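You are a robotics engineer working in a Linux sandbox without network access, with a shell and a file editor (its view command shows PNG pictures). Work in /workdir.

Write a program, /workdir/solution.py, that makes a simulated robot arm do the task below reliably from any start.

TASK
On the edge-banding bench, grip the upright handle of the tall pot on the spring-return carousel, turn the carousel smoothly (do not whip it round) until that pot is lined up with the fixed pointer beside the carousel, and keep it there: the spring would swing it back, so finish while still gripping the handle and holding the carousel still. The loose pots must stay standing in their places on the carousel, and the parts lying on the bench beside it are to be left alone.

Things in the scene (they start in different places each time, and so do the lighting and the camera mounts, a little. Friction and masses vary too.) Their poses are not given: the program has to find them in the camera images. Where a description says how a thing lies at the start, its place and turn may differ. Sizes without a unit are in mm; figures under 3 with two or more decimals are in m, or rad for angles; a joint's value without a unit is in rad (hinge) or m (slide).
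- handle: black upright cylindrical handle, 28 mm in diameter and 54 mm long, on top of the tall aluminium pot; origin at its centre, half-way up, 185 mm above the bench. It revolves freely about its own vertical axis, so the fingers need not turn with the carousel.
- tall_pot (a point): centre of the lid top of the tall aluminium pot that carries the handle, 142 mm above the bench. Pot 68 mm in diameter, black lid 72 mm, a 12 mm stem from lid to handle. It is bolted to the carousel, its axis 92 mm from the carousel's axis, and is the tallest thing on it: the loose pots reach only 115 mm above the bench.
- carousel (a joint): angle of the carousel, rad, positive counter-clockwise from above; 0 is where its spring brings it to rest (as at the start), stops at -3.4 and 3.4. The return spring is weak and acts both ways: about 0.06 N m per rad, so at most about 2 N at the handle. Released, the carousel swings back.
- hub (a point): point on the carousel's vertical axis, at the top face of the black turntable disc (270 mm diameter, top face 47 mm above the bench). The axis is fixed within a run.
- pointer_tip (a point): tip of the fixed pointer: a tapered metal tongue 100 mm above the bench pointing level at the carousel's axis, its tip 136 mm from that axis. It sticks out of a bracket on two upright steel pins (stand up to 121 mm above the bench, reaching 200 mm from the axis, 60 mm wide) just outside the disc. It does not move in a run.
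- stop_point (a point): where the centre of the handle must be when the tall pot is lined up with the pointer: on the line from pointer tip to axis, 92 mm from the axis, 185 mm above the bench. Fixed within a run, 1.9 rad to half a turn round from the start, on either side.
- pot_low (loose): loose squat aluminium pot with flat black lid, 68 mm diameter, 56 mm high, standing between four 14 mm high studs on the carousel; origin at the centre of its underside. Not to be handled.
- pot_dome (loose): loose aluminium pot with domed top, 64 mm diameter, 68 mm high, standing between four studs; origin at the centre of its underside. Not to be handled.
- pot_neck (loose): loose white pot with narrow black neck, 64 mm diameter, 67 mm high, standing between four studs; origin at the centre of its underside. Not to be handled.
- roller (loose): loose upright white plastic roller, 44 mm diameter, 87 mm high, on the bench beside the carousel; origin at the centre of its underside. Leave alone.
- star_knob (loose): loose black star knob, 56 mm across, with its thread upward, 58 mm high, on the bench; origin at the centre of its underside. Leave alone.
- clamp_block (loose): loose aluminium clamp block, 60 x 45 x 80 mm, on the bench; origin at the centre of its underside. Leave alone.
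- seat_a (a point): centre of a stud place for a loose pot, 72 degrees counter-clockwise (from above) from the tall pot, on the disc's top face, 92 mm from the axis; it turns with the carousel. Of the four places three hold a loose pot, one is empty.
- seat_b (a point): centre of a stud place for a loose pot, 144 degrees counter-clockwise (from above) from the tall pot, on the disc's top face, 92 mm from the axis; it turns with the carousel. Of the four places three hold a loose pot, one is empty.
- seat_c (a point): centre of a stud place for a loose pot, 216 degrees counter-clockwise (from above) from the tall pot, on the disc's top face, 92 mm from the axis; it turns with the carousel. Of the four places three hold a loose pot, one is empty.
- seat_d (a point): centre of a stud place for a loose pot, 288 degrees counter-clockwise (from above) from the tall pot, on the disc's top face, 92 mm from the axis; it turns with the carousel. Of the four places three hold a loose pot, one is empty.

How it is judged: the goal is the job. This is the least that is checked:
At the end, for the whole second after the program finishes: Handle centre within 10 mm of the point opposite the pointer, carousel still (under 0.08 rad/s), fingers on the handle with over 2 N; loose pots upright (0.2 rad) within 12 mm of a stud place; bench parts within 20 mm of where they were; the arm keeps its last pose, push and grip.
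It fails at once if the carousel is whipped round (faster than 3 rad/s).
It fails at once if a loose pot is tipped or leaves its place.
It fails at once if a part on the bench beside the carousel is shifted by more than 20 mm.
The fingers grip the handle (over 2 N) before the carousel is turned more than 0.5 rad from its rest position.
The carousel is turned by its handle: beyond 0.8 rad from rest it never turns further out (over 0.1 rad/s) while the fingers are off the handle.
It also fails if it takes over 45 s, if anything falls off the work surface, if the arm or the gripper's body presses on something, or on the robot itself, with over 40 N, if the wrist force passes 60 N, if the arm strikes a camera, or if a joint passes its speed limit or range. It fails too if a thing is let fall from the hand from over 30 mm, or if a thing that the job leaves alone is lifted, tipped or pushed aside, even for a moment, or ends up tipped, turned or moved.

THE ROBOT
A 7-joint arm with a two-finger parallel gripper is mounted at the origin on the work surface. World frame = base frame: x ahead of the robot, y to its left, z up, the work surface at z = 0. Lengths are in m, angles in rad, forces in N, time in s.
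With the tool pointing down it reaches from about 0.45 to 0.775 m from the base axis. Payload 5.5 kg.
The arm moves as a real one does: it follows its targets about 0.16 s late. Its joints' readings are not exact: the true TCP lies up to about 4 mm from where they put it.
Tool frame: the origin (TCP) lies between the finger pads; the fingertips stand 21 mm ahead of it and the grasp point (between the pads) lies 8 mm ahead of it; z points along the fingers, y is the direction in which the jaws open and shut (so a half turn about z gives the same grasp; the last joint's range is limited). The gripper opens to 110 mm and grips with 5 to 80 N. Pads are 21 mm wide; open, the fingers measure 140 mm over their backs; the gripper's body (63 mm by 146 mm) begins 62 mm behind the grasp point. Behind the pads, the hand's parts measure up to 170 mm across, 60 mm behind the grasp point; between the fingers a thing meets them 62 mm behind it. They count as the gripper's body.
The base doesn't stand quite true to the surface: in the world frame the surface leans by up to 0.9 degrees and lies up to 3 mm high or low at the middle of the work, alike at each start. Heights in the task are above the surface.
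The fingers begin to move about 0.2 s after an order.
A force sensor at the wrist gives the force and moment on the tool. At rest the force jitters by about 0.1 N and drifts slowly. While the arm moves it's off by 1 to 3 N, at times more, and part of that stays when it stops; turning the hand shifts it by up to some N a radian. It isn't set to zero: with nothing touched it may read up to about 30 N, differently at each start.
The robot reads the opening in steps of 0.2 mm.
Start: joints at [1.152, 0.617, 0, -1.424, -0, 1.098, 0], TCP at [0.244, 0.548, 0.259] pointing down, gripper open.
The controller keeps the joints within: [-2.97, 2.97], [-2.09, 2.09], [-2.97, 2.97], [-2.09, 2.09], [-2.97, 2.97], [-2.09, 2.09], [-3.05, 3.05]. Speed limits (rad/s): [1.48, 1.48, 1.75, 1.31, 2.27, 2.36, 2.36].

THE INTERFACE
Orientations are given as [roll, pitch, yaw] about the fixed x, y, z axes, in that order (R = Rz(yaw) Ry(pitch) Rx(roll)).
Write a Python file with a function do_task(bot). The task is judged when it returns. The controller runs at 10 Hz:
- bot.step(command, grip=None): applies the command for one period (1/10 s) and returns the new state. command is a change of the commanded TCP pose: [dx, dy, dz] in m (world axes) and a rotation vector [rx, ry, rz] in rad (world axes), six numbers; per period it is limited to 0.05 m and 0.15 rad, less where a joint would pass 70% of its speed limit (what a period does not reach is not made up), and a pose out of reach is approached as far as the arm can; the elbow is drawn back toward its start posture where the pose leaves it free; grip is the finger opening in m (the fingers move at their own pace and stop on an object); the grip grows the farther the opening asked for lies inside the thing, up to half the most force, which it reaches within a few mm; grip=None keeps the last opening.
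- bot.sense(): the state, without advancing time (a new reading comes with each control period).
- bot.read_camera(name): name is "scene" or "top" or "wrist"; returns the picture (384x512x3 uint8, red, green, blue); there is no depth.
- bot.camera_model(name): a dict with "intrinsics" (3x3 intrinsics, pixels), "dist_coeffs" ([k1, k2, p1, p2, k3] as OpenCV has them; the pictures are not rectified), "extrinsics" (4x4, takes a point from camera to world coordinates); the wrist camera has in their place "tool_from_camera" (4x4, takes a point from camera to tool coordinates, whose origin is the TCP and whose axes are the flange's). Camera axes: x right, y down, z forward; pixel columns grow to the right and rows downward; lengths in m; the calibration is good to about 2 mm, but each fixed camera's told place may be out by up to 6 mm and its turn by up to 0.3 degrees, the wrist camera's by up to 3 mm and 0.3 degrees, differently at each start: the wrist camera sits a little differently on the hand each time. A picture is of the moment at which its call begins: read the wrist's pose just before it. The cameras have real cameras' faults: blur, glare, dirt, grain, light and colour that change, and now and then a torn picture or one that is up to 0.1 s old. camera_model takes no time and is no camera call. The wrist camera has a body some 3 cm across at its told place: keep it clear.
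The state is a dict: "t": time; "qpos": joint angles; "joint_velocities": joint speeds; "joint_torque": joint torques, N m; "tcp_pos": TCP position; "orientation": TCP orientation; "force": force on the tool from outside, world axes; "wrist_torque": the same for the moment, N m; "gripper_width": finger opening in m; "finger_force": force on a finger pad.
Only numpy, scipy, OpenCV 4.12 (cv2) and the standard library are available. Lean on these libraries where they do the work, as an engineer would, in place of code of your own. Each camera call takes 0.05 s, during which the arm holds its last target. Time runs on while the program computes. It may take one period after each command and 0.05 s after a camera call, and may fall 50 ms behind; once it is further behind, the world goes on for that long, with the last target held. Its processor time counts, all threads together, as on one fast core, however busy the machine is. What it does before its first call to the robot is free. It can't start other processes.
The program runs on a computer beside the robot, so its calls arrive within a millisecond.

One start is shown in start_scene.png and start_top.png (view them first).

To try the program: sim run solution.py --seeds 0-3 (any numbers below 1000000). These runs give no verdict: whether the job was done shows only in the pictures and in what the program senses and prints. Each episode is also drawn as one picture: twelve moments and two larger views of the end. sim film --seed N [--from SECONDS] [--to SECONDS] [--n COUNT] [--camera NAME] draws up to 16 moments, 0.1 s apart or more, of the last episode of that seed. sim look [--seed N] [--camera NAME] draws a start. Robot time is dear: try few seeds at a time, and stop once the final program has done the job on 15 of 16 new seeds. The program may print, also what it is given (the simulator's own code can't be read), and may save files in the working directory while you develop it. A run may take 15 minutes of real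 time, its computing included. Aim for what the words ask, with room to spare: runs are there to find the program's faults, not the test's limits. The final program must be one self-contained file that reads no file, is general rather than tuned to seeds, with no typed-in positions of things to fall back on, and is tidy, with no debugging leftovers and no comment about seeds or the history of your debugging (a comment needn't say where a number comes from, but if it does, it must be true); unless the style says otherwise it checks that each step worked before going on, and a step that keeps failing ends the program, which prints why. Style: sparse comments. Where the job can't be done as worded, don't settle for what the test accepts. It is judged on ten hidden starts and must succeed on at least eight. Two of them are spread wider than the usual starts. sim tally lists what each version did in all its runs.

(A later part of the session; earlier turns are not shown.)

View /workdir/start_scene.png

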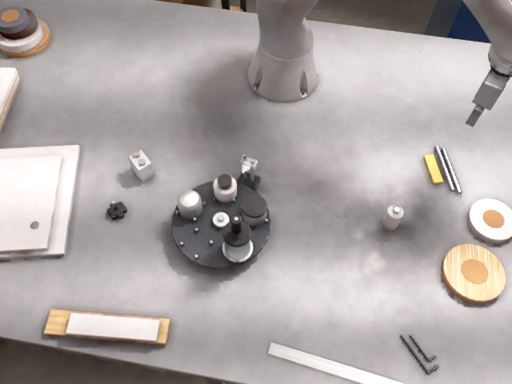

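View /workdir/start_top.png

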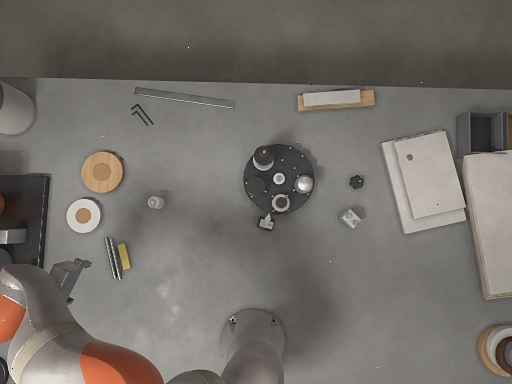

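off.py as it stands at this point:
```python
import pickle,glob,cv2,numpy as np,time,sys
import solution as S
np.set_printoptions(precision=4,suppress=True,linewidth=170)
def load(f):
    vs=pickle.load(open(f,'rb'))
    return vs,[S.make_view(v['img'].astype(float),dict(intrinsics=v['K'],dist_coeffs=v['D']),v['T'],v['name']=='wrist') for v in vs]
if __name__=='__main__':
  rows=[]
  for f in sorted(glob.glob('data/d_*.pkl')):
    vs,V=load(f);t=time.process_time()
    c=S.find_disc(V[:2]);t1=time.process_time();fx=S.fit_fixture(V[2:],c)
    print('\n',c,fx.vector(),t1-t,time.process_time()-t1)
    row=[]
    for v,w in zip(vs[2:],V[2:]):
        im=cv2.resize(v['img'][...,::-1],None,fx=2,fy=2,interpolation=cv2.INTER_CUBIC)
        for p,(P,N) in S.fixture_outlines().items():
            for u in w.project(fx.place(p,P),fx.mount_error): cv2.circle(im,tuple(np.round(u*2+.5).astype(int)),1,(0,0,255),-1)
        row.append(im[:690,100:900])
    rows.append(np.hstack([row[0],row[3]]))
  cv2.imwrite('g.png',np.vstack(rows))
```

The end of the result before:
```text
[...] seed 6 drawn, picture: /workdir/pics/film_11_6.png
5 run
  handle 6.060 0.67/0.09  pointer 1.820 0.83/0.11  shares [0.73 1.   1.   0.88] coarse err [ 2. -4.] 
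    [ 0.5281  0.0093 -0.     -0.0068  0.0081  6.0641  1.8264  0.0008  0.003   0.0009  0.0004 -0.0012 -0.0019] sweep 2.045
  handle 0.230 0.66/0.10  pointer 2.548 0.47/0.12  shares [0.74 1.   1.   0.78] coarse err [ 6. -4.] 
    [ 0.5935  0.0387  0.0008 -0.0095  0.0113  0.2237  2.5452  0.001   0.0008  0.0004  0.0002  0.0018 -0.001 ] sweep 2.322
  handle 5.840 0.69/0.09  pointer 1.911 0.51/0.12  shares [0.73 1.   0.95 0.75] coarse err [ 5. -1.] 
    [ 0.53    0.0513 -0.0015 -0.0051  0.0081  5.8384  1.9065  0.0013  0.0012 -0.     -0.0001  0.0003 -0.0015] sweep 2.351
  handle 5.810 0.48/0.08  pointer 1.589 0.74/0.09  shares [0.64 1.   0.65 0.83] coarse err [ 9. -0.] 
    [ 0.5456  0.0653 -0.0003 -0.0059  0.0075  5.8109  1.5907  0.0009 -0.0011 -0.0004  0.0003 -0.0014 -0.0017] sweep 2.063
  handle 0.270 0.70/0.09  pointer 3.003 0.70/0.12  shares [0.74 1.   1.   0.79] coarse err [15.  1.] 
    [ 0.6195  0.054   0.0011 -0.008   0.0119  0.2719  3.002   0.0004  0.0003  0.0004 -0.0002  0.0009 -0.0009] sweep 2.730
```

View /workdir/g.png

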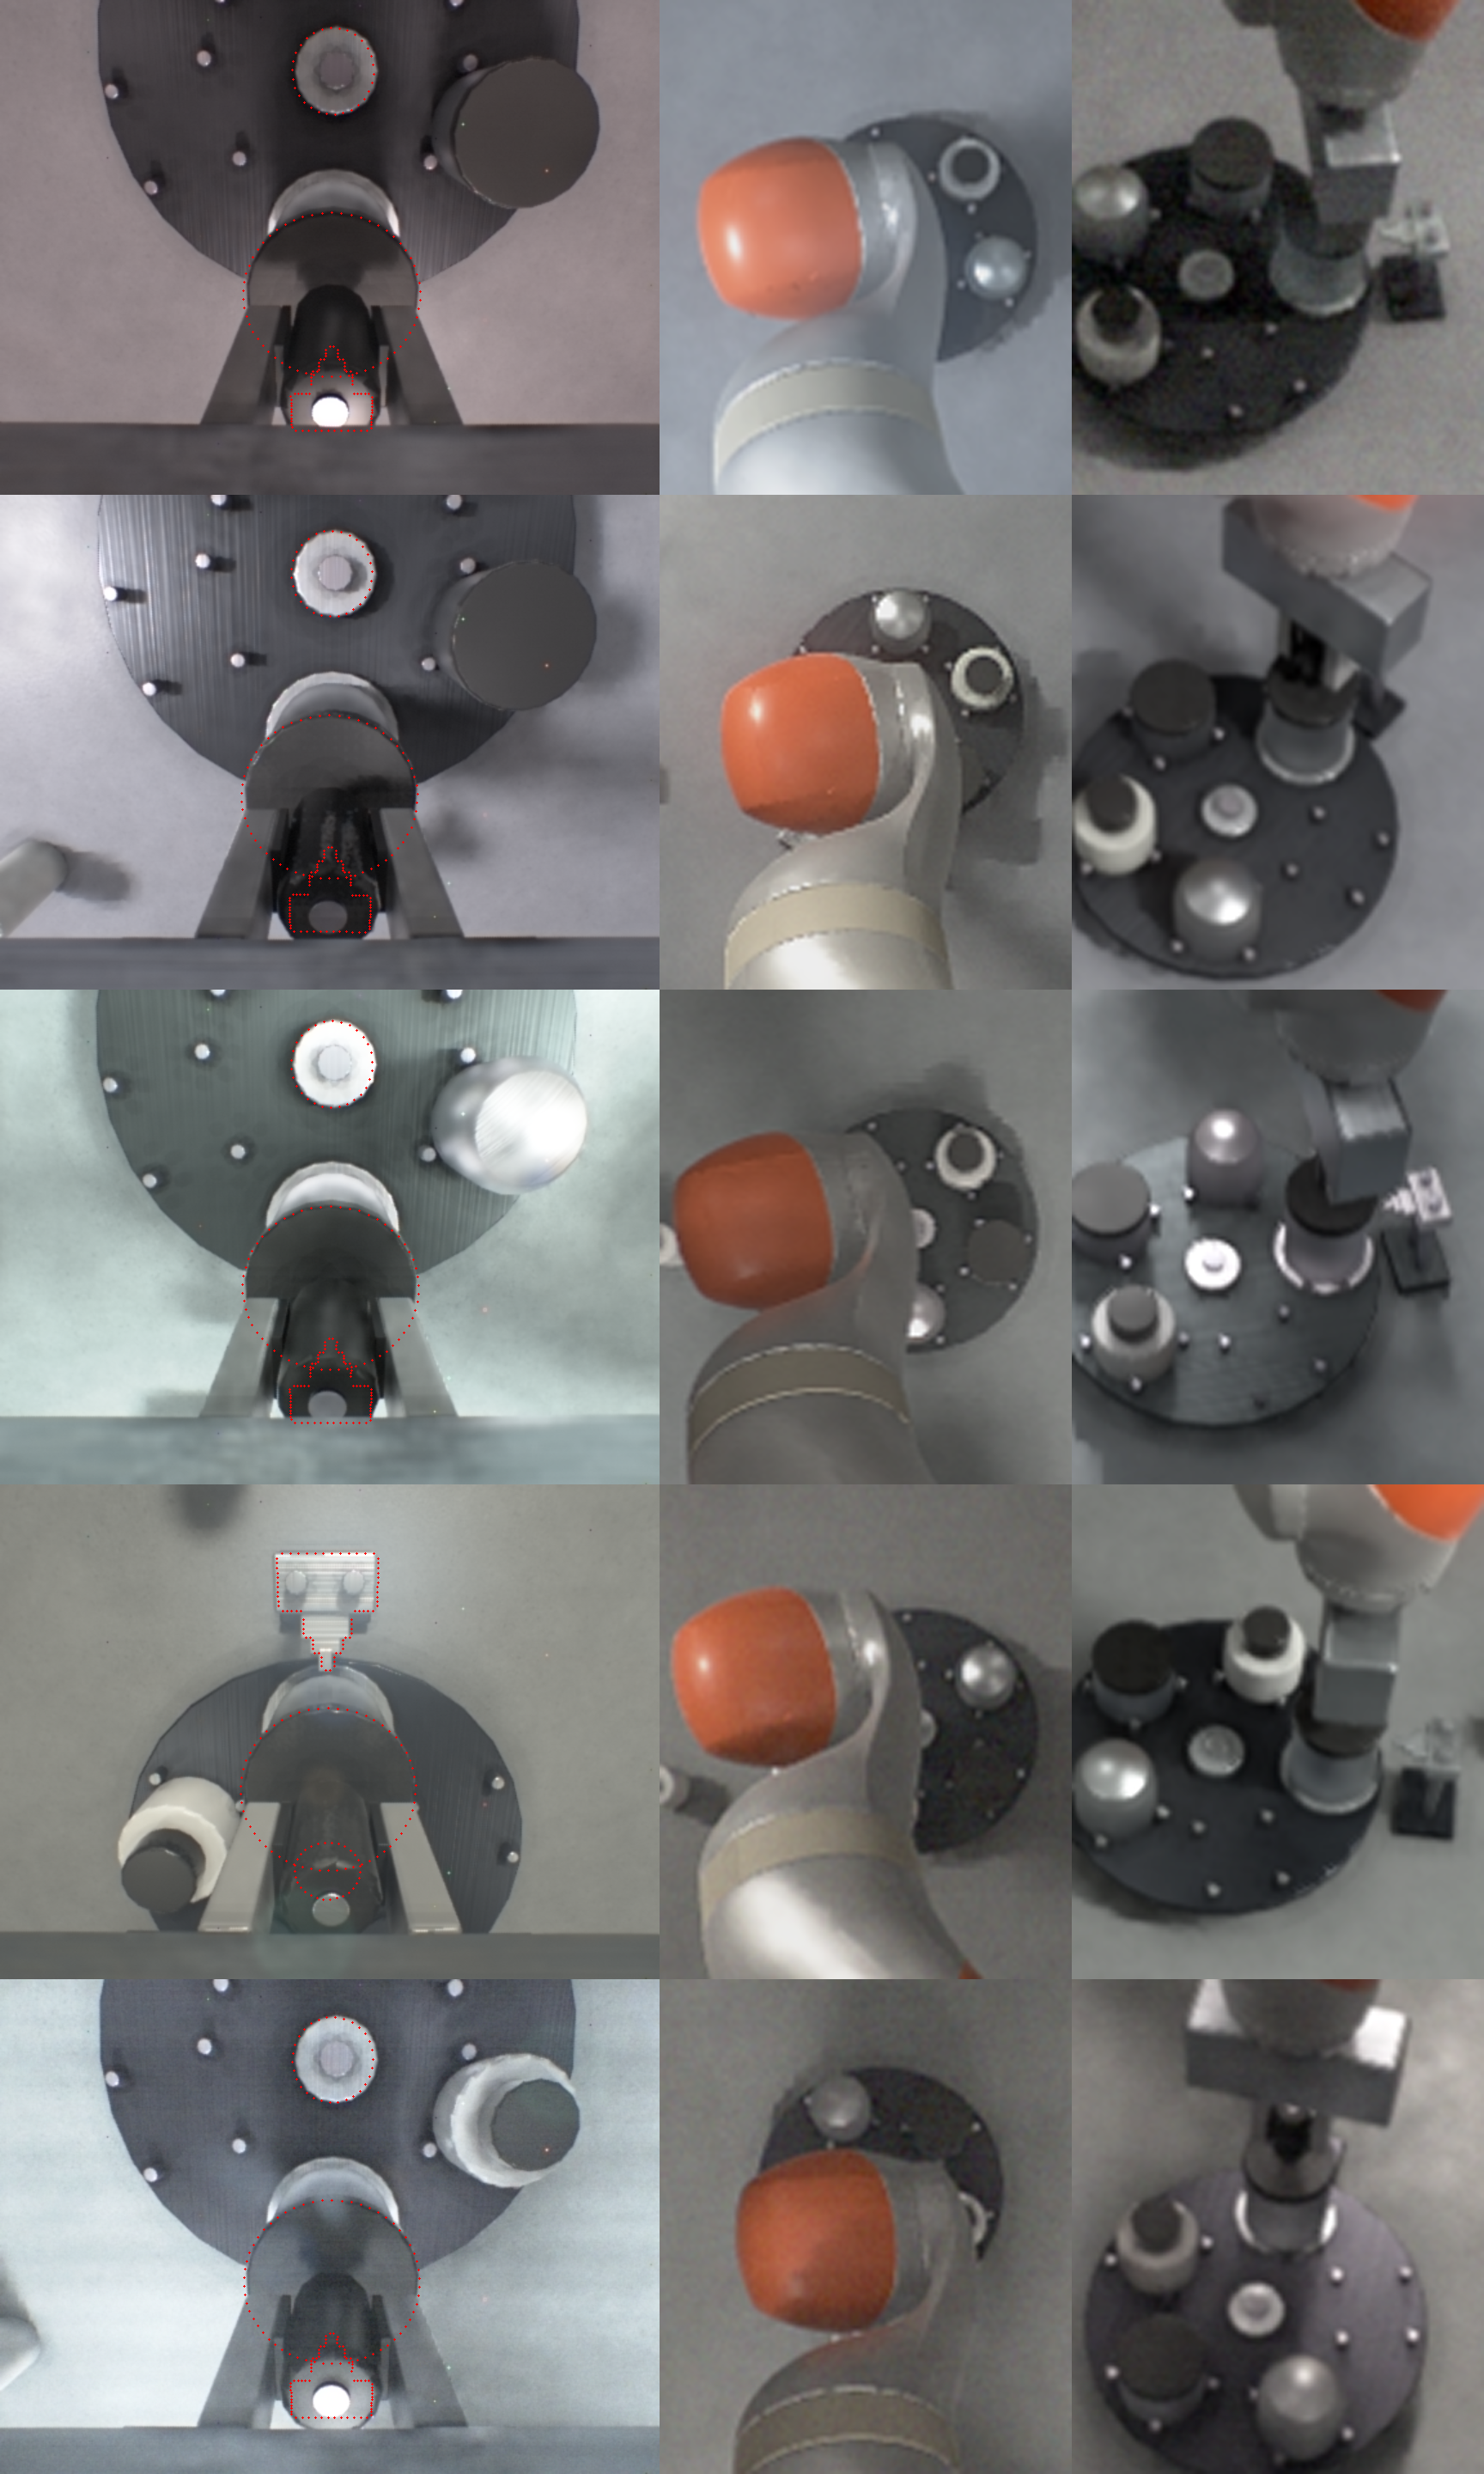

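```bash
cd /workdir; cat > stress.py <<'E'
from off import *
rng=np.random.default_rng(0)
for f in sorted(glob.glob('data/d_*.pkl')):
    vs,V=load(f);g=S.plane_grid((.55,0),.65,.005)
    s=-np.mean([S.circle_scores(v,g,S.DISC_Z,S.DISC_R) for v in V[:2]],0);r=np.linalg.norm(g,axis=-1);s[(r<.4)|(r>.8)]=0
    c,b=S.grid_peak(g,s);print('disc',round(b,2),'rival',s[np.linalg.norm(g-c,axis=-1)>.06].max().round(2))
for f in sorted(glob.glob('data/r_*.pkl')):
    R=pickle.load(open(f,'rb'));ref=S.Fixture.from_vector(R['fx']);out=[]
    for mode in('guess','dim','blur','noise','blank'):
        V=[S.View(v[0].astype(float),*v[1:]) for v in R['views']];g=R['guess']
        for i,v in enumerate(V):
            I=np.exp(v.shade)-15
            if mode=='dim':I=I*.4+10
            if mode=='blur':I=cv2.GaussianBlur(I,(0,0),1.3)
            if mode=='noise':I=np.clip(I+cv2.GaussianBlur(rng.normal(0,12,I.shape),(0,0),.6),0,255)
            if mode=='blank' and i==1:I=I*0+200
            v.shade=np.log(I+15)
        if mode=='guess':g=ref.foot[:2]+.04*S.radial(rng.uniform(0,7))[:2]
        try:
            x=S.fit_fixture(V,g)
            out.append('%s %.1f/%.1f'%(mode,*[1000*np.linalg.norm(S.tcp_on_handle(x,getattr(x,a))-S.tcp_on_handle(ref,getattr(ref,a))) for a in('handle_angle','pointer_angle')]))
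        except S.Failure as e:out.append(f'{mode} FAIL {e}')
    print(out)
E
python3 stress.py; cat solution.py
```

```text
disc 0.56 rival 0.21
disc 0.48 rival 0.23
disc 0.36 rival 0.19
['guess 0.0/0.0', 'dim 0.0/0.1', 'blur 0.1/0.1', 'noise 0.3/0.2', 'blank 0.4/0.3']
['guess 0.0/0.0', 'dim 0.0/0.0', 'blur 0.2/0.4', 'noise 0.2/0.3', 'blank 0.2/0.2']
['guess 0.0/0.0', 'dim 0.2/0.1', 'blur 0.2/0.2', 'noise 0.1/0.1', 'blank 0.3/0.4']
['guess 0.0/0.0', 'dim 0.0/0.0', 'blur 0.1/0.3', 'noise 0.2/0.3', 'blank 0.3/0.1']
['guess 0.1/0.3', 'dim 0.1/0.3', 'blur 0.7/0.6', 'noise 0.1/0.3', 'blank 0.1/0.2']
['guess 0.2/0.2', 'dim 0.3/0.3', 'blur 0.1/0.3', 'noise 0.2/0.4', 'blank 0.1/0.5']
['guess 0.0/0.0', 'dim 0.0/0.0', 'blur 0.5/0.3', 'noise 0.1/0.3', 'blank 0.3/0.4']
"""Turn the spring-return carousel by its handle until the tall pot faces the pointer."""
from dataclasses import dataclass

import cv2
import numpy as np
from scipy.ndimage import map_coordinates
from scipy.optimize import least_squares
from scipy.spatial.transform import Rotation

# Fixture dimensions as the cameras see them: radii, and heights above the bench.
DISC_R, DISC_Z = 0.134, 0.047
COLLAR_R, COLLAR_Z = 0.0214, 0.0605
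CAP_R, CAP_Z = 0.005, 0.2135
ORBIT_R, HANDLE_Z, HANDLE_D = 0.092, 0.185, 0.028
TONGUE_Z, BRACKET_Z = 0.102, 0.105
TONGUE_STEPS = [(0.136, 0.144, 0.003), (0.144, 0.151, 0.007), (0.151, 0.161, 0.011)]
BRACKET = (0.163, 0.187, 0.022)

# Part of the wrist picture that the open hand covers, in pixels.
HAND_OUTLINE = np.array([(0, 315), (85, 235), (145, 235), (145, 335), (362, 335),
                         (362, 235), (425, 235), (511, 315), (511, 383), (0, 383)])

# Survey poses: turn of the hand, sideways offset from the hub, and TCP height.
# Turns and offsets together make the wrist camera's mounting error observable.
SURVEYS = [[(1.3, 0.04, 0.36), (0.0, 0.03, 0.33), (-1.3, -0.04, 0.35)],
           [(-0.65, 0.04, 0.38), (0.65, -0.04, 0.34)]]

PERIOD = 0.1
GRASP_AHEAD = 0.008
CLEAR_Z = 0.28
FULL_OPENING = 0.11
APPROACH_OPENING = 0.07
SQUEEZE = 0.002
MIN_GRIP_FORCE = 4.0
TURN_RATE = 0.55
FORCE_DEADBAND = 4.0
YIELD_PER_NEWTON = 0.00005
MAX_YIELD = 0.012
MAX_FORCE = 35.0


class Failure(Exception):
    pass


def wrap(angle):
    return (angle + np.pi) % (2 * np.pi) - np.pi


def radial(angle):
    return np.stack([np.cos(angle), np.sin(angle), np.zeros_like(angle)], axis=-1)


def transform(rotation, position):
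    matrix = np.eye(4)
    matrix[:3, :3], matrix[:3, 3] = rotation.as_matrix(), position
    return matrix


def tool_pose(state):
    return Rotation.from_euler("xyz", state["orientation"]), np.array(state["tcp_pos"])


# ---------------------------------------------------------------- perception

@dataclass
class View:
    shade: np.ndarray  # log brightness; NaN where the hand hides the scene
    intrinsics: np.ndarray
    distortion: np.ndarray
    pose: np.ndarray

    def project(self, points, mount_error=np.zeros(6)):
        pose = self.pose @ transform(Rotation.from_rotvec(mount_error[3:]), mount_error[:3])
        local = (points.reshape(-1, 3) - pose[:3, 3]) @ pose[:3, :3]
        pixels, _ = cv2.projectPoints(local, np.zeros(3), np.zeros(3), self.intrinsics, self.distortion)
        return pixels.reshape(points.shape[:-1] + (2,))

    def sample(self, pixels):
        return map_coordinates(self.shade, [pixels[..., 1], pixels[..., 0]], order=1, cval=np.nan)


def make_view(picture, model, pose, on_wrist):
    shade = np.log(cv2.GaussianBlur(picture.mean(axis=2), (0, 0), 0.6) + 15)
    if on_wrist:
        shade[cv2.fillPoly(np.zeros(shade.shape, np.uint8), [HAND_OUTLINE], 1) > 0] = np.nan
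    return View(shade, model["intrinsics"], model["dist_coeffs"], pose)


def take_view(bot, name):
    model = bot.camera_model(name)
    if name == "wrist":
        pose = transform(*tool_pose(bot.sense())) @ model["tool_from_camera"]
    else:
        pose = model["extrinsics"]
    # The median of three frames rejects a torn one.
    picture = np.median([bot.read_camera(name) for _ in range(3)], axis=0)
    return make_view(picture, model, pose, name == "wrist")


@dataclass
class Fixture:
    foot: np.ndarray  # where the carousel's axis meets the bench
    lean: np.ndarray
    handle_angle: float
    pointer_angle: float
    mount_error: np.ndarray

    @classmethod
    def from_vector(cls, x):
        return cls(x[:3], x[3:5], x[5], x[6], x[7:])

    def vector(self):
        return np.r_[self.foot, self.lean, self.handle_angle, self.pointer_angle, self.mount_error]

    def to_world(self, points, angle=0.0):
        turn = Rotation.from_rotvec([*self.lean, 0]) * Rotation.from_rotvec([0, 0, angle])
        return points @ turn.as_matrix().T + self.foot

    def place(self, part, points):
        angle = {"cap": self.handle_angle, "pointer": self.pointer_angle}.get(part, 0.0)
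        return self.to_world(points, angle)


def circle_outline(centre, radius, count):
    normals = radial(np.linspace(0, 2 * np.pi, count, endpoint=False))
    return np.array(centre) + radius * normals, normals


def pointer_outline():
    points, normals = [], []
    inner = 0.0
    for (near, far, half), z in [(step, TONGUE_Z) for step in TONGUE_STEPS] + [(BRACKET, BRACKET_Z)]:
        for side in (-1, 1):
            for x in np.arange(near + 0.002, far - 0.001, 0.002):
                points.append((x, side * half, z))
                normals.append((0, side, 0))
            for y in np.arange(inner + 0.001, half - 0.0005, 0.002):
                points.append((near, side * y, z))
                normals.append((-1, 0, 0))
        inner = half
    for y in np.linspace(-0.9, 0.9, 12) * BRACKET[2]:
        points.append((BRACKET[1], y, BRACKET_Z))
        normals.append((1, 0, 0))
    return np.array(points), np.array(normals, float)


def fixture_outlines():
    """Edge points of each part, with normals that point to the darker side."""
    rim, outward = circle_outline((0, 0, DISC_Z), DISC_R, 120)
    return {"rim": (rim, -outward),
            "collar": circle_outline((0, 0, COLLAR_Z), COLLAR_R, 32),
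            "cap": circle_outline((ORBIT_R, 0, CAP_Z), CAP_R, 20),
            "pointer": pointer_outline()}


def plane_grid(centre, half_size, pitch):
    ticks = np.arange(-round(half_size / pitch), round(half_size / pitch) + 1) * pitch
    return np.stack(np.meshgrid(centre[0] + ticks, centre[1] + ticks, indexing="ij"), axis=-1)


def circle_scores(view, grid, z, radius, mount_error=np.zeros(6)):
    """For each grid point, how well a bright circle is centred there: 1 bright, -1 dark."""
    pitch = grid[1, 0, 0] - grid[0, 0, 0]
    image = view.sample(view.project(np.dstack([grid, np.full(grid.shape[:2], z)]), mount_error))
    gradient = np.nan_to_num(np.array(np.gradient(image)))
    gradient /= np.hypot(*gradient) + 0.05
    offsets = plane_grid((0, 0), radius + 2 * pitch, pitch)
    distance = np.linalg.norm(offsets, axis=-1)
    ring = np.clip(1 - abs(distance - radius) / pitch, 0, None)
    ring /= ring.sum() * np.maximum(distance, pitch)
    return -sum(cv2.filter2D(gradient[i], -1, ring * offsets[..., i], borderType=cv2.BORDER_CONSTANT)
                for i in range(2))


def grid_peak(grid, scores):
    index = np.unravel_index(scores.argmax(), scores.shape)
    return grid[index], scores[index]


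def find_disc(views):
    """Rough place of the carousel within the arm's reach, from the fixed cameras."""
    grid = plane_grid((0.55, 0.0), 0.65, 0.005)
    scores = -np.mean([circle_scores(view, grid, DISC_Z, DISC_R) for view in views], axis=0)
    reach = np.linalg.norm(grid, axis=-1)
    scores[(reach < 0.4) | (reach > 0.8)] = 0
    centre, score = grid_peak(grid, scores)
    if score < 0.2:
        raise Failure(f"the carousel is not visible to the fixed cameras (score {score:.2f})")
    return centre


def find_hub(view, guess):
    grid = plane_grid(guess, DISC_R + 0.03, 0.002)
    scores = circle_scores(view, grid, COLLAR_Z, COLLAR_R) - circle_scores(view, grid, DISC_Z, DISC_R)
    return grid_peak(grid, scores)[0]


def clear_peak(angles, scores, what):
    best = scores.argmax()
    rival = scores[abs(wrap(angles - angles[best])) > 0.35].max()
    if scores[best] < 1.25 * max(rival, 0.1):
        raise Failure(f"the {what} does not stand out (score {scores[best]:.2f}, next best {rival:.2f})")
    return angles[best]


def find_handle_angle(views, fixture):
    angles = np.arange(0, 2 * np.pi, 0.01)
    pitch = 0.0012
    centre = fixture.to_world(np.array([0, 0, CAP_Z]))
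    grid = plane_grid(centre, ORBIT_R + 0.02, pitch)
    cells = ((centre + ORBIT_R * radial(angles))[:, :2] - grid[0, 0]) / pitch
    slack = cv2.getStructuringElement(cv2.MORPH_ELLIPSE, (7, 7))
    total = np.zeros_like(angles)
    for view in views:
        scores = circle_scores(view, grid, centre[2], CAP_R, fixture.mount_error)
        scores = 0.8 * cv2.dilate(scores, slack) + 0.2 * scores
        total += np.clip(map_coordinates(scores, cells.T, order=1), 0, None) ** 2
    return clear_peak(angles, total / len(views), "handle")


def find_pointer_angle(views, fixture):
    angles = np.arange(0, 2 * np.pi, 0.007)
    points, normals = pointer_outline()
    turns = Rotation.from_rotvec(np.outer(angles, (0, 0, 1))).as_matrix().transpose(0, 2, 1)
    sides = fixture.to_world(np.array([(points + shift * normals) @ turns for shift in (-0.0018, 0.0018)]))
    total = np.zeros_like(angles)
    for view in views:
        inside, outside = view.sample(view.project(sides, fixture.mount_error))
        contrast = np.nan_to_num(inside - outside)
        total += np.mean(contrast / (abs(contrast) + 0.06), axis=1)
    return clear_peak(angles, total / len(views), "pointer")


def match_edges(view, fixture, part, outline, reach):
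    """The strongest light-to-dark step near each outline point: points, pixels, image normals."""
    points, normals = outline
    shifts = np.linspace(-reach, reach, 25)
    lines = fixture.place(part, points[:, None] + shifts[:, None] * normals[:, None])
    pixels = view.project(lines, fixture.mount_error)
    drop = -np.gradient(np.exp(view.sample(pixels) / 2), shifts, axis=1)
    seen = np.isfinite(drop).all(axis=1)
    drop = np.nan_to_num(drop)
    best, strength = drop.argmax(axis=1), drop.max(axis=1)
    found = seen & (strength > 80) & (best > 0) & (best < len(shifts) - 1)
    near_peak = abs(np.arange(len(shifts)) - best[:, None]) <= 4
    weights = (np.clip(drop - 0.6 * strength[:, None], 0, None) * near_peak)[found]
    edges = np.einsum("ij,ijk->ik", weights, pixels[found]) / weights.sum(axis=1, keepdims=True)
    ahead = fixture.place(part, points + 0.001 * np.cross(normals, (0, 0, 1)))
    along = (view.project(ahead, fixture.mount_error) - pixels[:, len(shifts) // 2])[found]
    across = along[:, ::-1] * (1, -1) / np.linalg.norm(along, axis=1, keepdims=True)
    return points[found], edges, across


def edge_errors(view, fixture, part, match):
    points, edges, across = match
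    if not len(points):
        return np.zeros(0)
    return np.sum((view.project(fixture.place(part, points), fixture.mount_error) - edges) * across, axis=1)


def refine(views, fixture, parts, reach):
    """Fit the fixture and the wrist camera's mounting error to the edges of the named parts."""
    outlines = fixture_outlines()
    matches = [(view, part, match_edges(view, fixture, part, outlines[part], reach))
               for view in views for part in parts]
    prior = Fixture(np.r_[fixture.foot[:2], 0], np.zeros(2), fixture.handle_angle,
                    fixture.pointer_angle, np.zeros(6)).vector()
    spread = np.r_[0.02, 0.02, 0.003, 0.01, 0.01, 0.1, 0.1, [0.0015] * 3, [0.002] * 3]

    def residuals(x):
        trial = Fixture.from_vector(x)
        errors = np.concatenate([edge_errors(view, trial, part, match) for view, part, match in matches])
        # Outlying edges are damped here, not by the solver's loss, so the prior keeps its weight.
        return np.r_[errors / (1 + (errors / 0.7) ** 2) ** 0.25, (x - prior) / spread]

    fit = least_squares(residuals, fixture.vector(), x_scale=spread, ftol=1e-3, max_nfev=12)
    return Fixture.from_vector(fit.x)


def fit_fixture(views, guess):
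    hubs = [find_hub(view, guess) for view in views]
    fixture = Fixture(np.r_[np.median(hubs, axis=0), 0], np.zeros(2), 0.0, 0.0, np.zeros(6))
    for reach in (0.008, 0.003):
        fixture = refine(views, fixture, ["rim", "collar"], reach)
    fixture.handle_angle = find_handle_angle(views, fixture)
    fixture = refine(views, fixture, ["rim", "collar", "cap"], 0.004)
    fixture.pointer_angle = find_pointer_angle(views, fixture)
    for reach in (0.003, 0.002):
        fixture = refine(views, fixture, ["rim", "collar", "cap", "pointer"], reach)
    for part, outline in fixture_outlines().items():
        errors = np.concatenate([edge_errors(view, fixture, part, match_edges(view, fixture, part, outline, 0.002))
                                 for view in views])
        share = np.sum(abs(errors) < 1) / (len(outline[0]) * len(views))
        if share < 0.2:
            raise Failure(f"the {part} does not fit the pictures ({share:.0%} of its outline found)")
    return fixture


# -------------------------------------------------------------------- motion

def ease(duration):
    """Fractions of a smooth start-to-stop move, one per control period."""
    steps = max(int(np.ceil(duration / PERIOD)), 4)
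    return (1 - np.cos(np.pi * np.arange(1, steps + 1) / steps)) / 2


def pointing_down(camera_bearing):
    return Rotation.from_euler("xyz", [np.pi, 0, np.pi + camera_bearing])


class Arm:
    """Keeps track of the commanded pose, since the robot only takes changes to it."""

    def __init__(self, bot):
        self.bot = bot
        self.rotation, self.position = tool_pose(bot.sense())

    def command(self, position, rotation):
        change = np.r_[position - self.position, (rotation * self.rotation.inv()).as_rotvec()]
        self.position, self.rotation = position, rotation
        return self.bot.step(change)

    def hold(self, periods, grip=None):
        return [self.bot.step(np.zeros(6), grip) for _ in range(periods)]

    def resting_force(self):
        return np.mean([state["force"] for state in self.hold(3)], axis=0)

    def move(self, goal, rotation, speed=0.25, free_force=None):
        """Move in a straight line; given the force read in free air, stop at any contact."""
        for _ in range(3):
            start, start_rotation = self.position, self.rotation
            turn = (rotation * start_rotation.inv()).as_rotvec()
            for part in ease(max(np.linalg.norm(goal - start) / speed, np.linalg.norm(turn) / 0.8)):
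                state = self.command(start + part * (goal - start),
                                     Rotation.from_rotvec(part * turn) * start_rotation)
                if free_force is not None and np.linalg.norm(state["force"] - free_force) > 10:
                    self.rotation, self.position = tool_pose(self.hold(4)[-1])
                    raise Failure("the hand met something on its way down to the handle")
            self.rotation, self.position = tool_pose(self.hold(5)[-1])
            if np.linalg.norm(self.position - goal) < 0.002 and (rotation * self.rotation.inv()).magnitude() < 0.02:
                return
        raise Failure(f"the arm cannot reach {goal.round(3)}")


# ---------------------------------------------------------------------- task

def with_retries(step, attempts):
    for attempt in range(attempts - 1):
        try:
            return step(attempt)
        except Failure as failure:
            print(f"Trying again: {failure}")
    return step(attempts - 1)


def survey(arm, centre, poses):
    arm.hold(4, FULL_OPENING)
    arm.move(np.r_[arm.position[:2], max(arm.position[2], CLEAR_Z)], arm.rotation)
    azimuth = np.arctan2(centre[1], centre[0])
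    views = []
    for turn, sideways, height in poses:
        rotation = pointing_down(azimuth + turn)
        arm.move(np.r_[centre, height] + rotation.apply([-0.015, sideways, 0]), rotation)
        views.append(take_view(arm.bot, "wrist"))
    return views


def tcp_on_handle(fixture, angle):
    return fixture.to_world(np.array([ORBIT_R, 0, HANDLE_Z + GRASP_AHEAD]), angle)


def holds_handle(state):
    return state["finger_force"] > MIN_GRIP_FORCE and abs(state["gripper_width"] - HANDLE_D) < 0.004


def grip_handle(arm, fixture):
    """Grip the handle from above and return the force read before touching it."""
    # At the goal the jaws close along the handle's path, so they fix the carousel's angle there.
    azimuth = np.arctan2(fixture.foot[1], fixture.foot[0])
    rotation = pointing_down(azimuth + wrap(2 * (fixture.pointer_angle - azimuth)) / 2)
    grasp = tcp_on_handle(fixture, fixture.handle_angle)
    arm.hold(1, APPROACH_OPENING)
    arm.move(np.r_[grasp[:2], CLEAR_Z], rotation)
    arm.move(grasp, rotation, speed=0.07, free_force=arm.bot.sense()["force"])
    free_force = arm.resting_force()
    arm.hold(6, HANDLE_D + 0.008)
    for opening in np.arange(HANDLE_D + 0.006, HANDLE_D - SQUEEZE, -0.002):
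        arm.hold(1, opening)
    for _ in range(6):
        if all(holds_handle(state) for state in arm.hold(3, HANDLE_D - SQUEEZE)):
            return free_force
    raise Failure("the fingers did not close on the handle")


def turn_to_pointer(arm, fixture, free_force):
    """Lead the handle round its orbit, giving way in the directions in which it cannot move."""
    sweep = wrap(fixture.pointer_angle - fixture.handle_angle)
    parts = np.r_[np.zeros(3), ease(abs(sweep) / TURN_RATE), np.ones(8)]
    orbit_centre = fixture.to_world(np.array([0, 0, HANDLE_Z]))
    give = np.zeros(3)
    for angle in fixture.handle_angle + sweep * parts:
        state = arm.command(tcp_on_handle(fixture, angle) + give, arm.rotation)
        force = state["force"] - free_force
        outward = (state["tcp_pos"] - orbit_centre) * (1, 1, 0)
        for direction in (outward / np.linalg.norm(outward), np.array([0, 0, 1.0])):
            push = force @ direction
            give += YIELD_PER_NEWTON * (push - np.clip(push, -FORCE_DEADBAND, FORCE_DEADBAND)) * direction
        if not holds_handle(state):
            raise Failure("the grip on the handle was lost")
        if np.linalg.norm(force) > MAX_FORCE or np.linalg.norm(give) > MAX_YIELD:
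            raise Failure("the carousel resists or does not follow the expected circle")


def confirm_lined_up(arm, fixture):
    states = arm.hold(5)
    miss = np.linalg.norm((states[-1]["tcp_pos"] - tcp_on_handle(fixture, fixture.pointer_angle))[:2])
    if not all(holds_handle(state) for state in states):
        raise Failure("the grip on the handle was lost")
    if np.linalg.norm(states[-1]["tcp_pos"] - states[0]["tcp_pos"]) > 0.001:
        raise Failure("the carousel has not come to rest")
    if miss > 0.006:
        raise Failure(f"the hand ended {miss * 1000:.1f} mm from the stop point")
    print(f"Lined up: holding the handle {miss * 1000:.1f} mm from the estimated stop point.")


def do_task(bot):
    arm = Arm(bot)
    views = []

    def locate(_):
        return find_disc([take_view(bot, "top"), take_view(bot, "scene")])

    def look_and_grip(attempt):
        views.extend(survey(arm, centre, SURVEYS[attempt]))
        fitted = fit_fixture(views, centre)
        return fitted, grip_handle(arm, fitted)

    try:
        centre = with_retries(locate, 3)
        fixture, free_force = with_retries(look_and_grip, len(SURVEYS))
        turn_to_pointer(arm, fixture, free_force)
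        confirm_lined_up(arm, fixture)
    except Failure as failure:
        print(f"Stopped: {failure}")
```

```bash
cd /workdir; mkdir -p looks; for s in $(seq 20 31); do for c in top scene; do p=$(sim look --seed $s --camera $c | awk '{print $2}'); cp $p looks/${s}_$c.png; done; done
cat > co.py <<'E'
from off import *
g=S.plane_grid((.55,0),.65,.005);r=np.linalg.norm(g,axis=-1)
def rep(V):
    o=[]
    d=-np.mean([S.circle_scores(v,g,S.DISC_Z,S.DISC_R) for v in V],0);k=np.mean([S.circle_scores(v,g,S.COLLAR_Z,S.COLLAR_R) for v in V],0)
    for w in(0,.3,.5):
        s=d+w*k;s[(r<.4)|(r>.8)]=0
        c,b=S.grid_peak(g,s);o.append('%s %.2f/%.2f'%(c,b,s[np.linalg.norm(g-c,axis=-1)>.06].max()))
    return ' | '.join(o)
for f in sorted(glob.glob('data/d_*.pkl')):
    vs,V=load(f);print(rep(V[:2]))
for i,c in enumerate(('top','scene')):
  for s in range(20,32):
    v=vs[i];im=cv2.imread(f'looks/{s}_{c}.png')
    print(c,s,rep([S.make_view(im.astype(float),dict(intrinsics=v['K'],dist_coeffs=v['D']),v['T'],False)]))
E
python3 co.py
```

```text
[0.555 0.065] 0.56/0.21 | [0.55  0.065] 0.77/0.26 | [0.55  0.065] 0.92/0.33
[ 0.605 -0.075] 0.48/0.23 | [ 0.605 -0.075] 0.61/0.32 | [ 0.6   -0.075] 0.72/0.38
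[0.63  0.155] 0.36/0.19 | [0.605 0.165] 0.50/0.29 | [0.605 0.165] 0.61/0.42
top 20 [0.615 0.065] 0.59/0.23 | [0.615 0.065] 0.83/0.40 | [0.615 0.065] 0.98/0.54
top 21 [ 0.52 -0.07] 0.53/0.32 | [ 0.52  -0.075] 0.76/0.34 | [ 0.52  -0.075] 0.92/0.47
top 22 [ 0.55  -0.035] 0.31/0.26 | [ 0.585 -0.015] 0.50/0.34 | [ 0.585 -0.015] 0.66/0.48
top 23 [0.59 0.07] 0.44/0.18 | [0.59 0.07] 0.70/0.30 | [0.59 0.07] 0.88/0.43
top 24 [ 0.505 -0.065] 0.58/0.22 | [ 0.505 -0.065] 0.82/0.26 | [ 0.505 -0.065] 0.98/0.39
top 25 [ 0.635 -0.05 ] 0.64/0.28 | [ 0.635 -0.05 ] 0.90/0.35 | [ 0.635 -0.05 ] 1.07/0.48
top 26 [ 0.57  -0.095] 0.59/0.17 | [ 0.57  -0.095] 0.83/0.27 | [ 0.57  -0.095] 1.00/0.40
top 27 [ 0.61  -0.155] 0.53/0.29 | [ 0.615 -0.155] 0.76/0.39 | [ 0.615 -0.155] 0.93/0.53
top 28 [ 0.62  -0.035] 0.54/0.28 | [ 0.62  -0.035] 0.80/0.29 | [ 0.62  -0.035] 0.98/0.43
top 29 [ 0.615 -0.095] 0.52/0.22 | [ 0.62  -0.095] 0.76/0.34 | [ 0.62  -0.095] 0.94/0.45
top 30 [0.575 0.04 ] 0.49/0.28 | [0.575 0.04 ] 0.74/0.35 | [0.575 0.04 ] 0.91/0.43
top 31 [ 0.56 -0.15] 0.57/0.22 | [ 0.56  -0.155] 0.82/0.36 | [ 0.56  -0.155] 0.98/0.50
scene 20 [0.63 0.07] 0.43/0.23 | [0.585 0.045] 0.66/0.45 | [0.585 0.045] 0.82/0.49
scene 21 [ 0.525 -0.1  ] 0.63/0.20 | [ 0.525 -0.1  ] 0.86/0.32 | [ 0.525 -0.1  ] 1.01/0.46
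scene 22 [0.585 0.015] 0.61/0.25 | [0.585 0.015] 0.81/0.30 | [0.585 0.015] 0.94/0.43
scene 23 [0.605 0.09 ] 0.68/0.27 | [0.605 0.09 ] 0.96/0.42 | [0.605 0.09 ] 1.14/0.57
scene 24 [ 0.505 -0.035] 0.54/0.25 | [ 0.505 -0.035] 0.72/0.41 | [ 0.5   -0.035] 0.86/0.55
scene 25 [ 0.625 -0.035] 0.55/0.24 | [ 0.62 -0.04] 0.80/0.31 | [ 0.62 -0.04] 0.98/0.42
scene 26 [ 0.625 -0.06 ] 0.44/0.20 | [ 0.625 -0.06 ] 0.38/0.29 | [ 0.57 -0.06] 0.44/0.42
scene 27 [ 0.605 -0.115] 0.57/0.27 | [ 0.605 -0.12 ] 0.80/0.36 | [ 0.605 -0.12 ] 0.98/0.50
scene 28 [ 0.655 -0.025] 0.59/0.28 | [ 0.655 -0.025] 0.85/0.38 | [ 0.655 -0.025] 1.02/0.53
scene 29 [ 0.625 -0.05 ] 0.46/0.22 | [ 0.625 -0.05 ] 0.69/0.29 | [ 0.625 -0.045] 0.86/0.38
scene 30 [0.61 0.04] 0.52/0.31 | [0.61 0.04] 0.76/0.39 | [0.61 0.04] 0.92/0.48
scene 31 [ 0.64  -0.145] 0.41/0.23 | [ 0.64 -0.14] 0.45/0.32 | [ 0.64 -0.14] 0.48/0.47
```

```bash
cd /workdir; python3 - <<'E'
s=open('solution.py').read()
s=s.replace('''    scores = -np.mean([circle_scores(view, grid, DISC_Z, DISC_R) for view in views], axis=0)
''','''    scores = np.mean([hub_scores(view, grid, 0.3) for view in views], axis=0)
''').replace("if score < 0.2:\n        raise Failure(f\"the carousel is not","if score < 0.25:\n        raise Failure(f\"the carousel is not")
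s=s.replace('''def grid_peak(''','''def hub_scores(view, grid, collar_weight):
    """A dark disc with a bright collar at its centre; the collar tells the disc from its shadow."""
    return (collar_weight * circle_scores(view, grid, COLLAR_Z, COLLAR_R)
            - circle_scores(view, grid, DISC_Z, DISC_R))


def grid_peak(''')
a=s.index("def find_hub");b=s.index("def clear_peak")
s=s[:a]+'''def find_hub(views, guess):
    grid = plane_grid(guess, DISC_R + 0.03, 0.002)
    return np.median([grid_peak(grid, hub_scores(view, grid, 1.0))[0] for view in views], axis=0)


'''+s[b:]
s=s.replace('''    hubs = [find_hub(view, guess) for view in views]
''','').replace("np.r_[np.median(hubs, axis=0), 0]","np.r_[find_hub(views, guess), 0]")
s=s.replace('''        views.extend(survey(arm, centre, SURVEYS[attempt]))
''','''        aim = find_hub(views, centre) if views else centre
        views.extend(survey(arm, aim, SURVEYS[attempt]))
''')
s=s.replace("TONGUE_STEPS = [","# Pointer sections: inner radius, outer radius, half width.\nTONGUE_STEPS = [")
open('solution.py','w').write(s)
E
python3 stress.py | tail -7
cat solution.py tail.txt > dev.py; cat >> dev.py <<'E'
_g=grip_handle;N=[]
def grip_handle(a,f):
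    r=_g(a,f);N.append(1)
    if len(N)==1: raise Failure('injected')
    return r
E
sim run dev.py --seeds 26
```

```text
['guess 0.0/0.0', 'dim 0.0/0.1', 'blur 0.1/0.1', 'noise 0.3/0.2', 'blank 0.4/0.3']
['guess 0.0/0.0', 'dim 0.0/0.0', 'blur 0.2/0.4', 'noise 0.2/0.3', 'blank 0.2/0.2']
['guess 0.0/0.0', 'dim 0.2/0.1', 'blur 0.2/0.2', 'noise 0.1/0.1', 'blank 0.3/0.4']
['guess 0.0/0.0', 'dim 0.0/0.0', 'blur 0.1/0.3', 'noise 0.2/0.3', 'blank 0.3/0.1']
['guess 0.1/0.3', 'dim 0.1/0.3', 'blur 0.7/0.6', 'noise 0.1/0.3', 'blank 0.1/0.2']
['guess 0.2/0.2', 'dim 0.3/0.3', 'blur 0.1/0.3', 'noise 0.2/0.4', 'blank 0.1/0.5']
['guess 0.0/0.0', 'dim 0.0/0.0', 'blur 0.5/0.3', 'noise 0.1/0.3', 'blank 0.3/0.4']
seed 26: ran (34.43 s, 1.03 s of it while the program computed)
  peaks (forces smoothed over 0.04 s; joint_speed as a share of its limit): {'wrist_N': 5.64, 'joint_speed': 0.52}
  printed:
    Trying again: injected
    Lined up: holding the handle 0.4 mm from the estimated stop point.
    t 32.6833 [ 0.5649 -0.0943  0.0019 -0.0062  0.0093  6.2596  2.3235  0.0009 -0.0013  0.0001  0.0016  0.0038 -0.0078]
seed 26 drawn, picture: /workdir/pics/film_12_26.png
1 run
```

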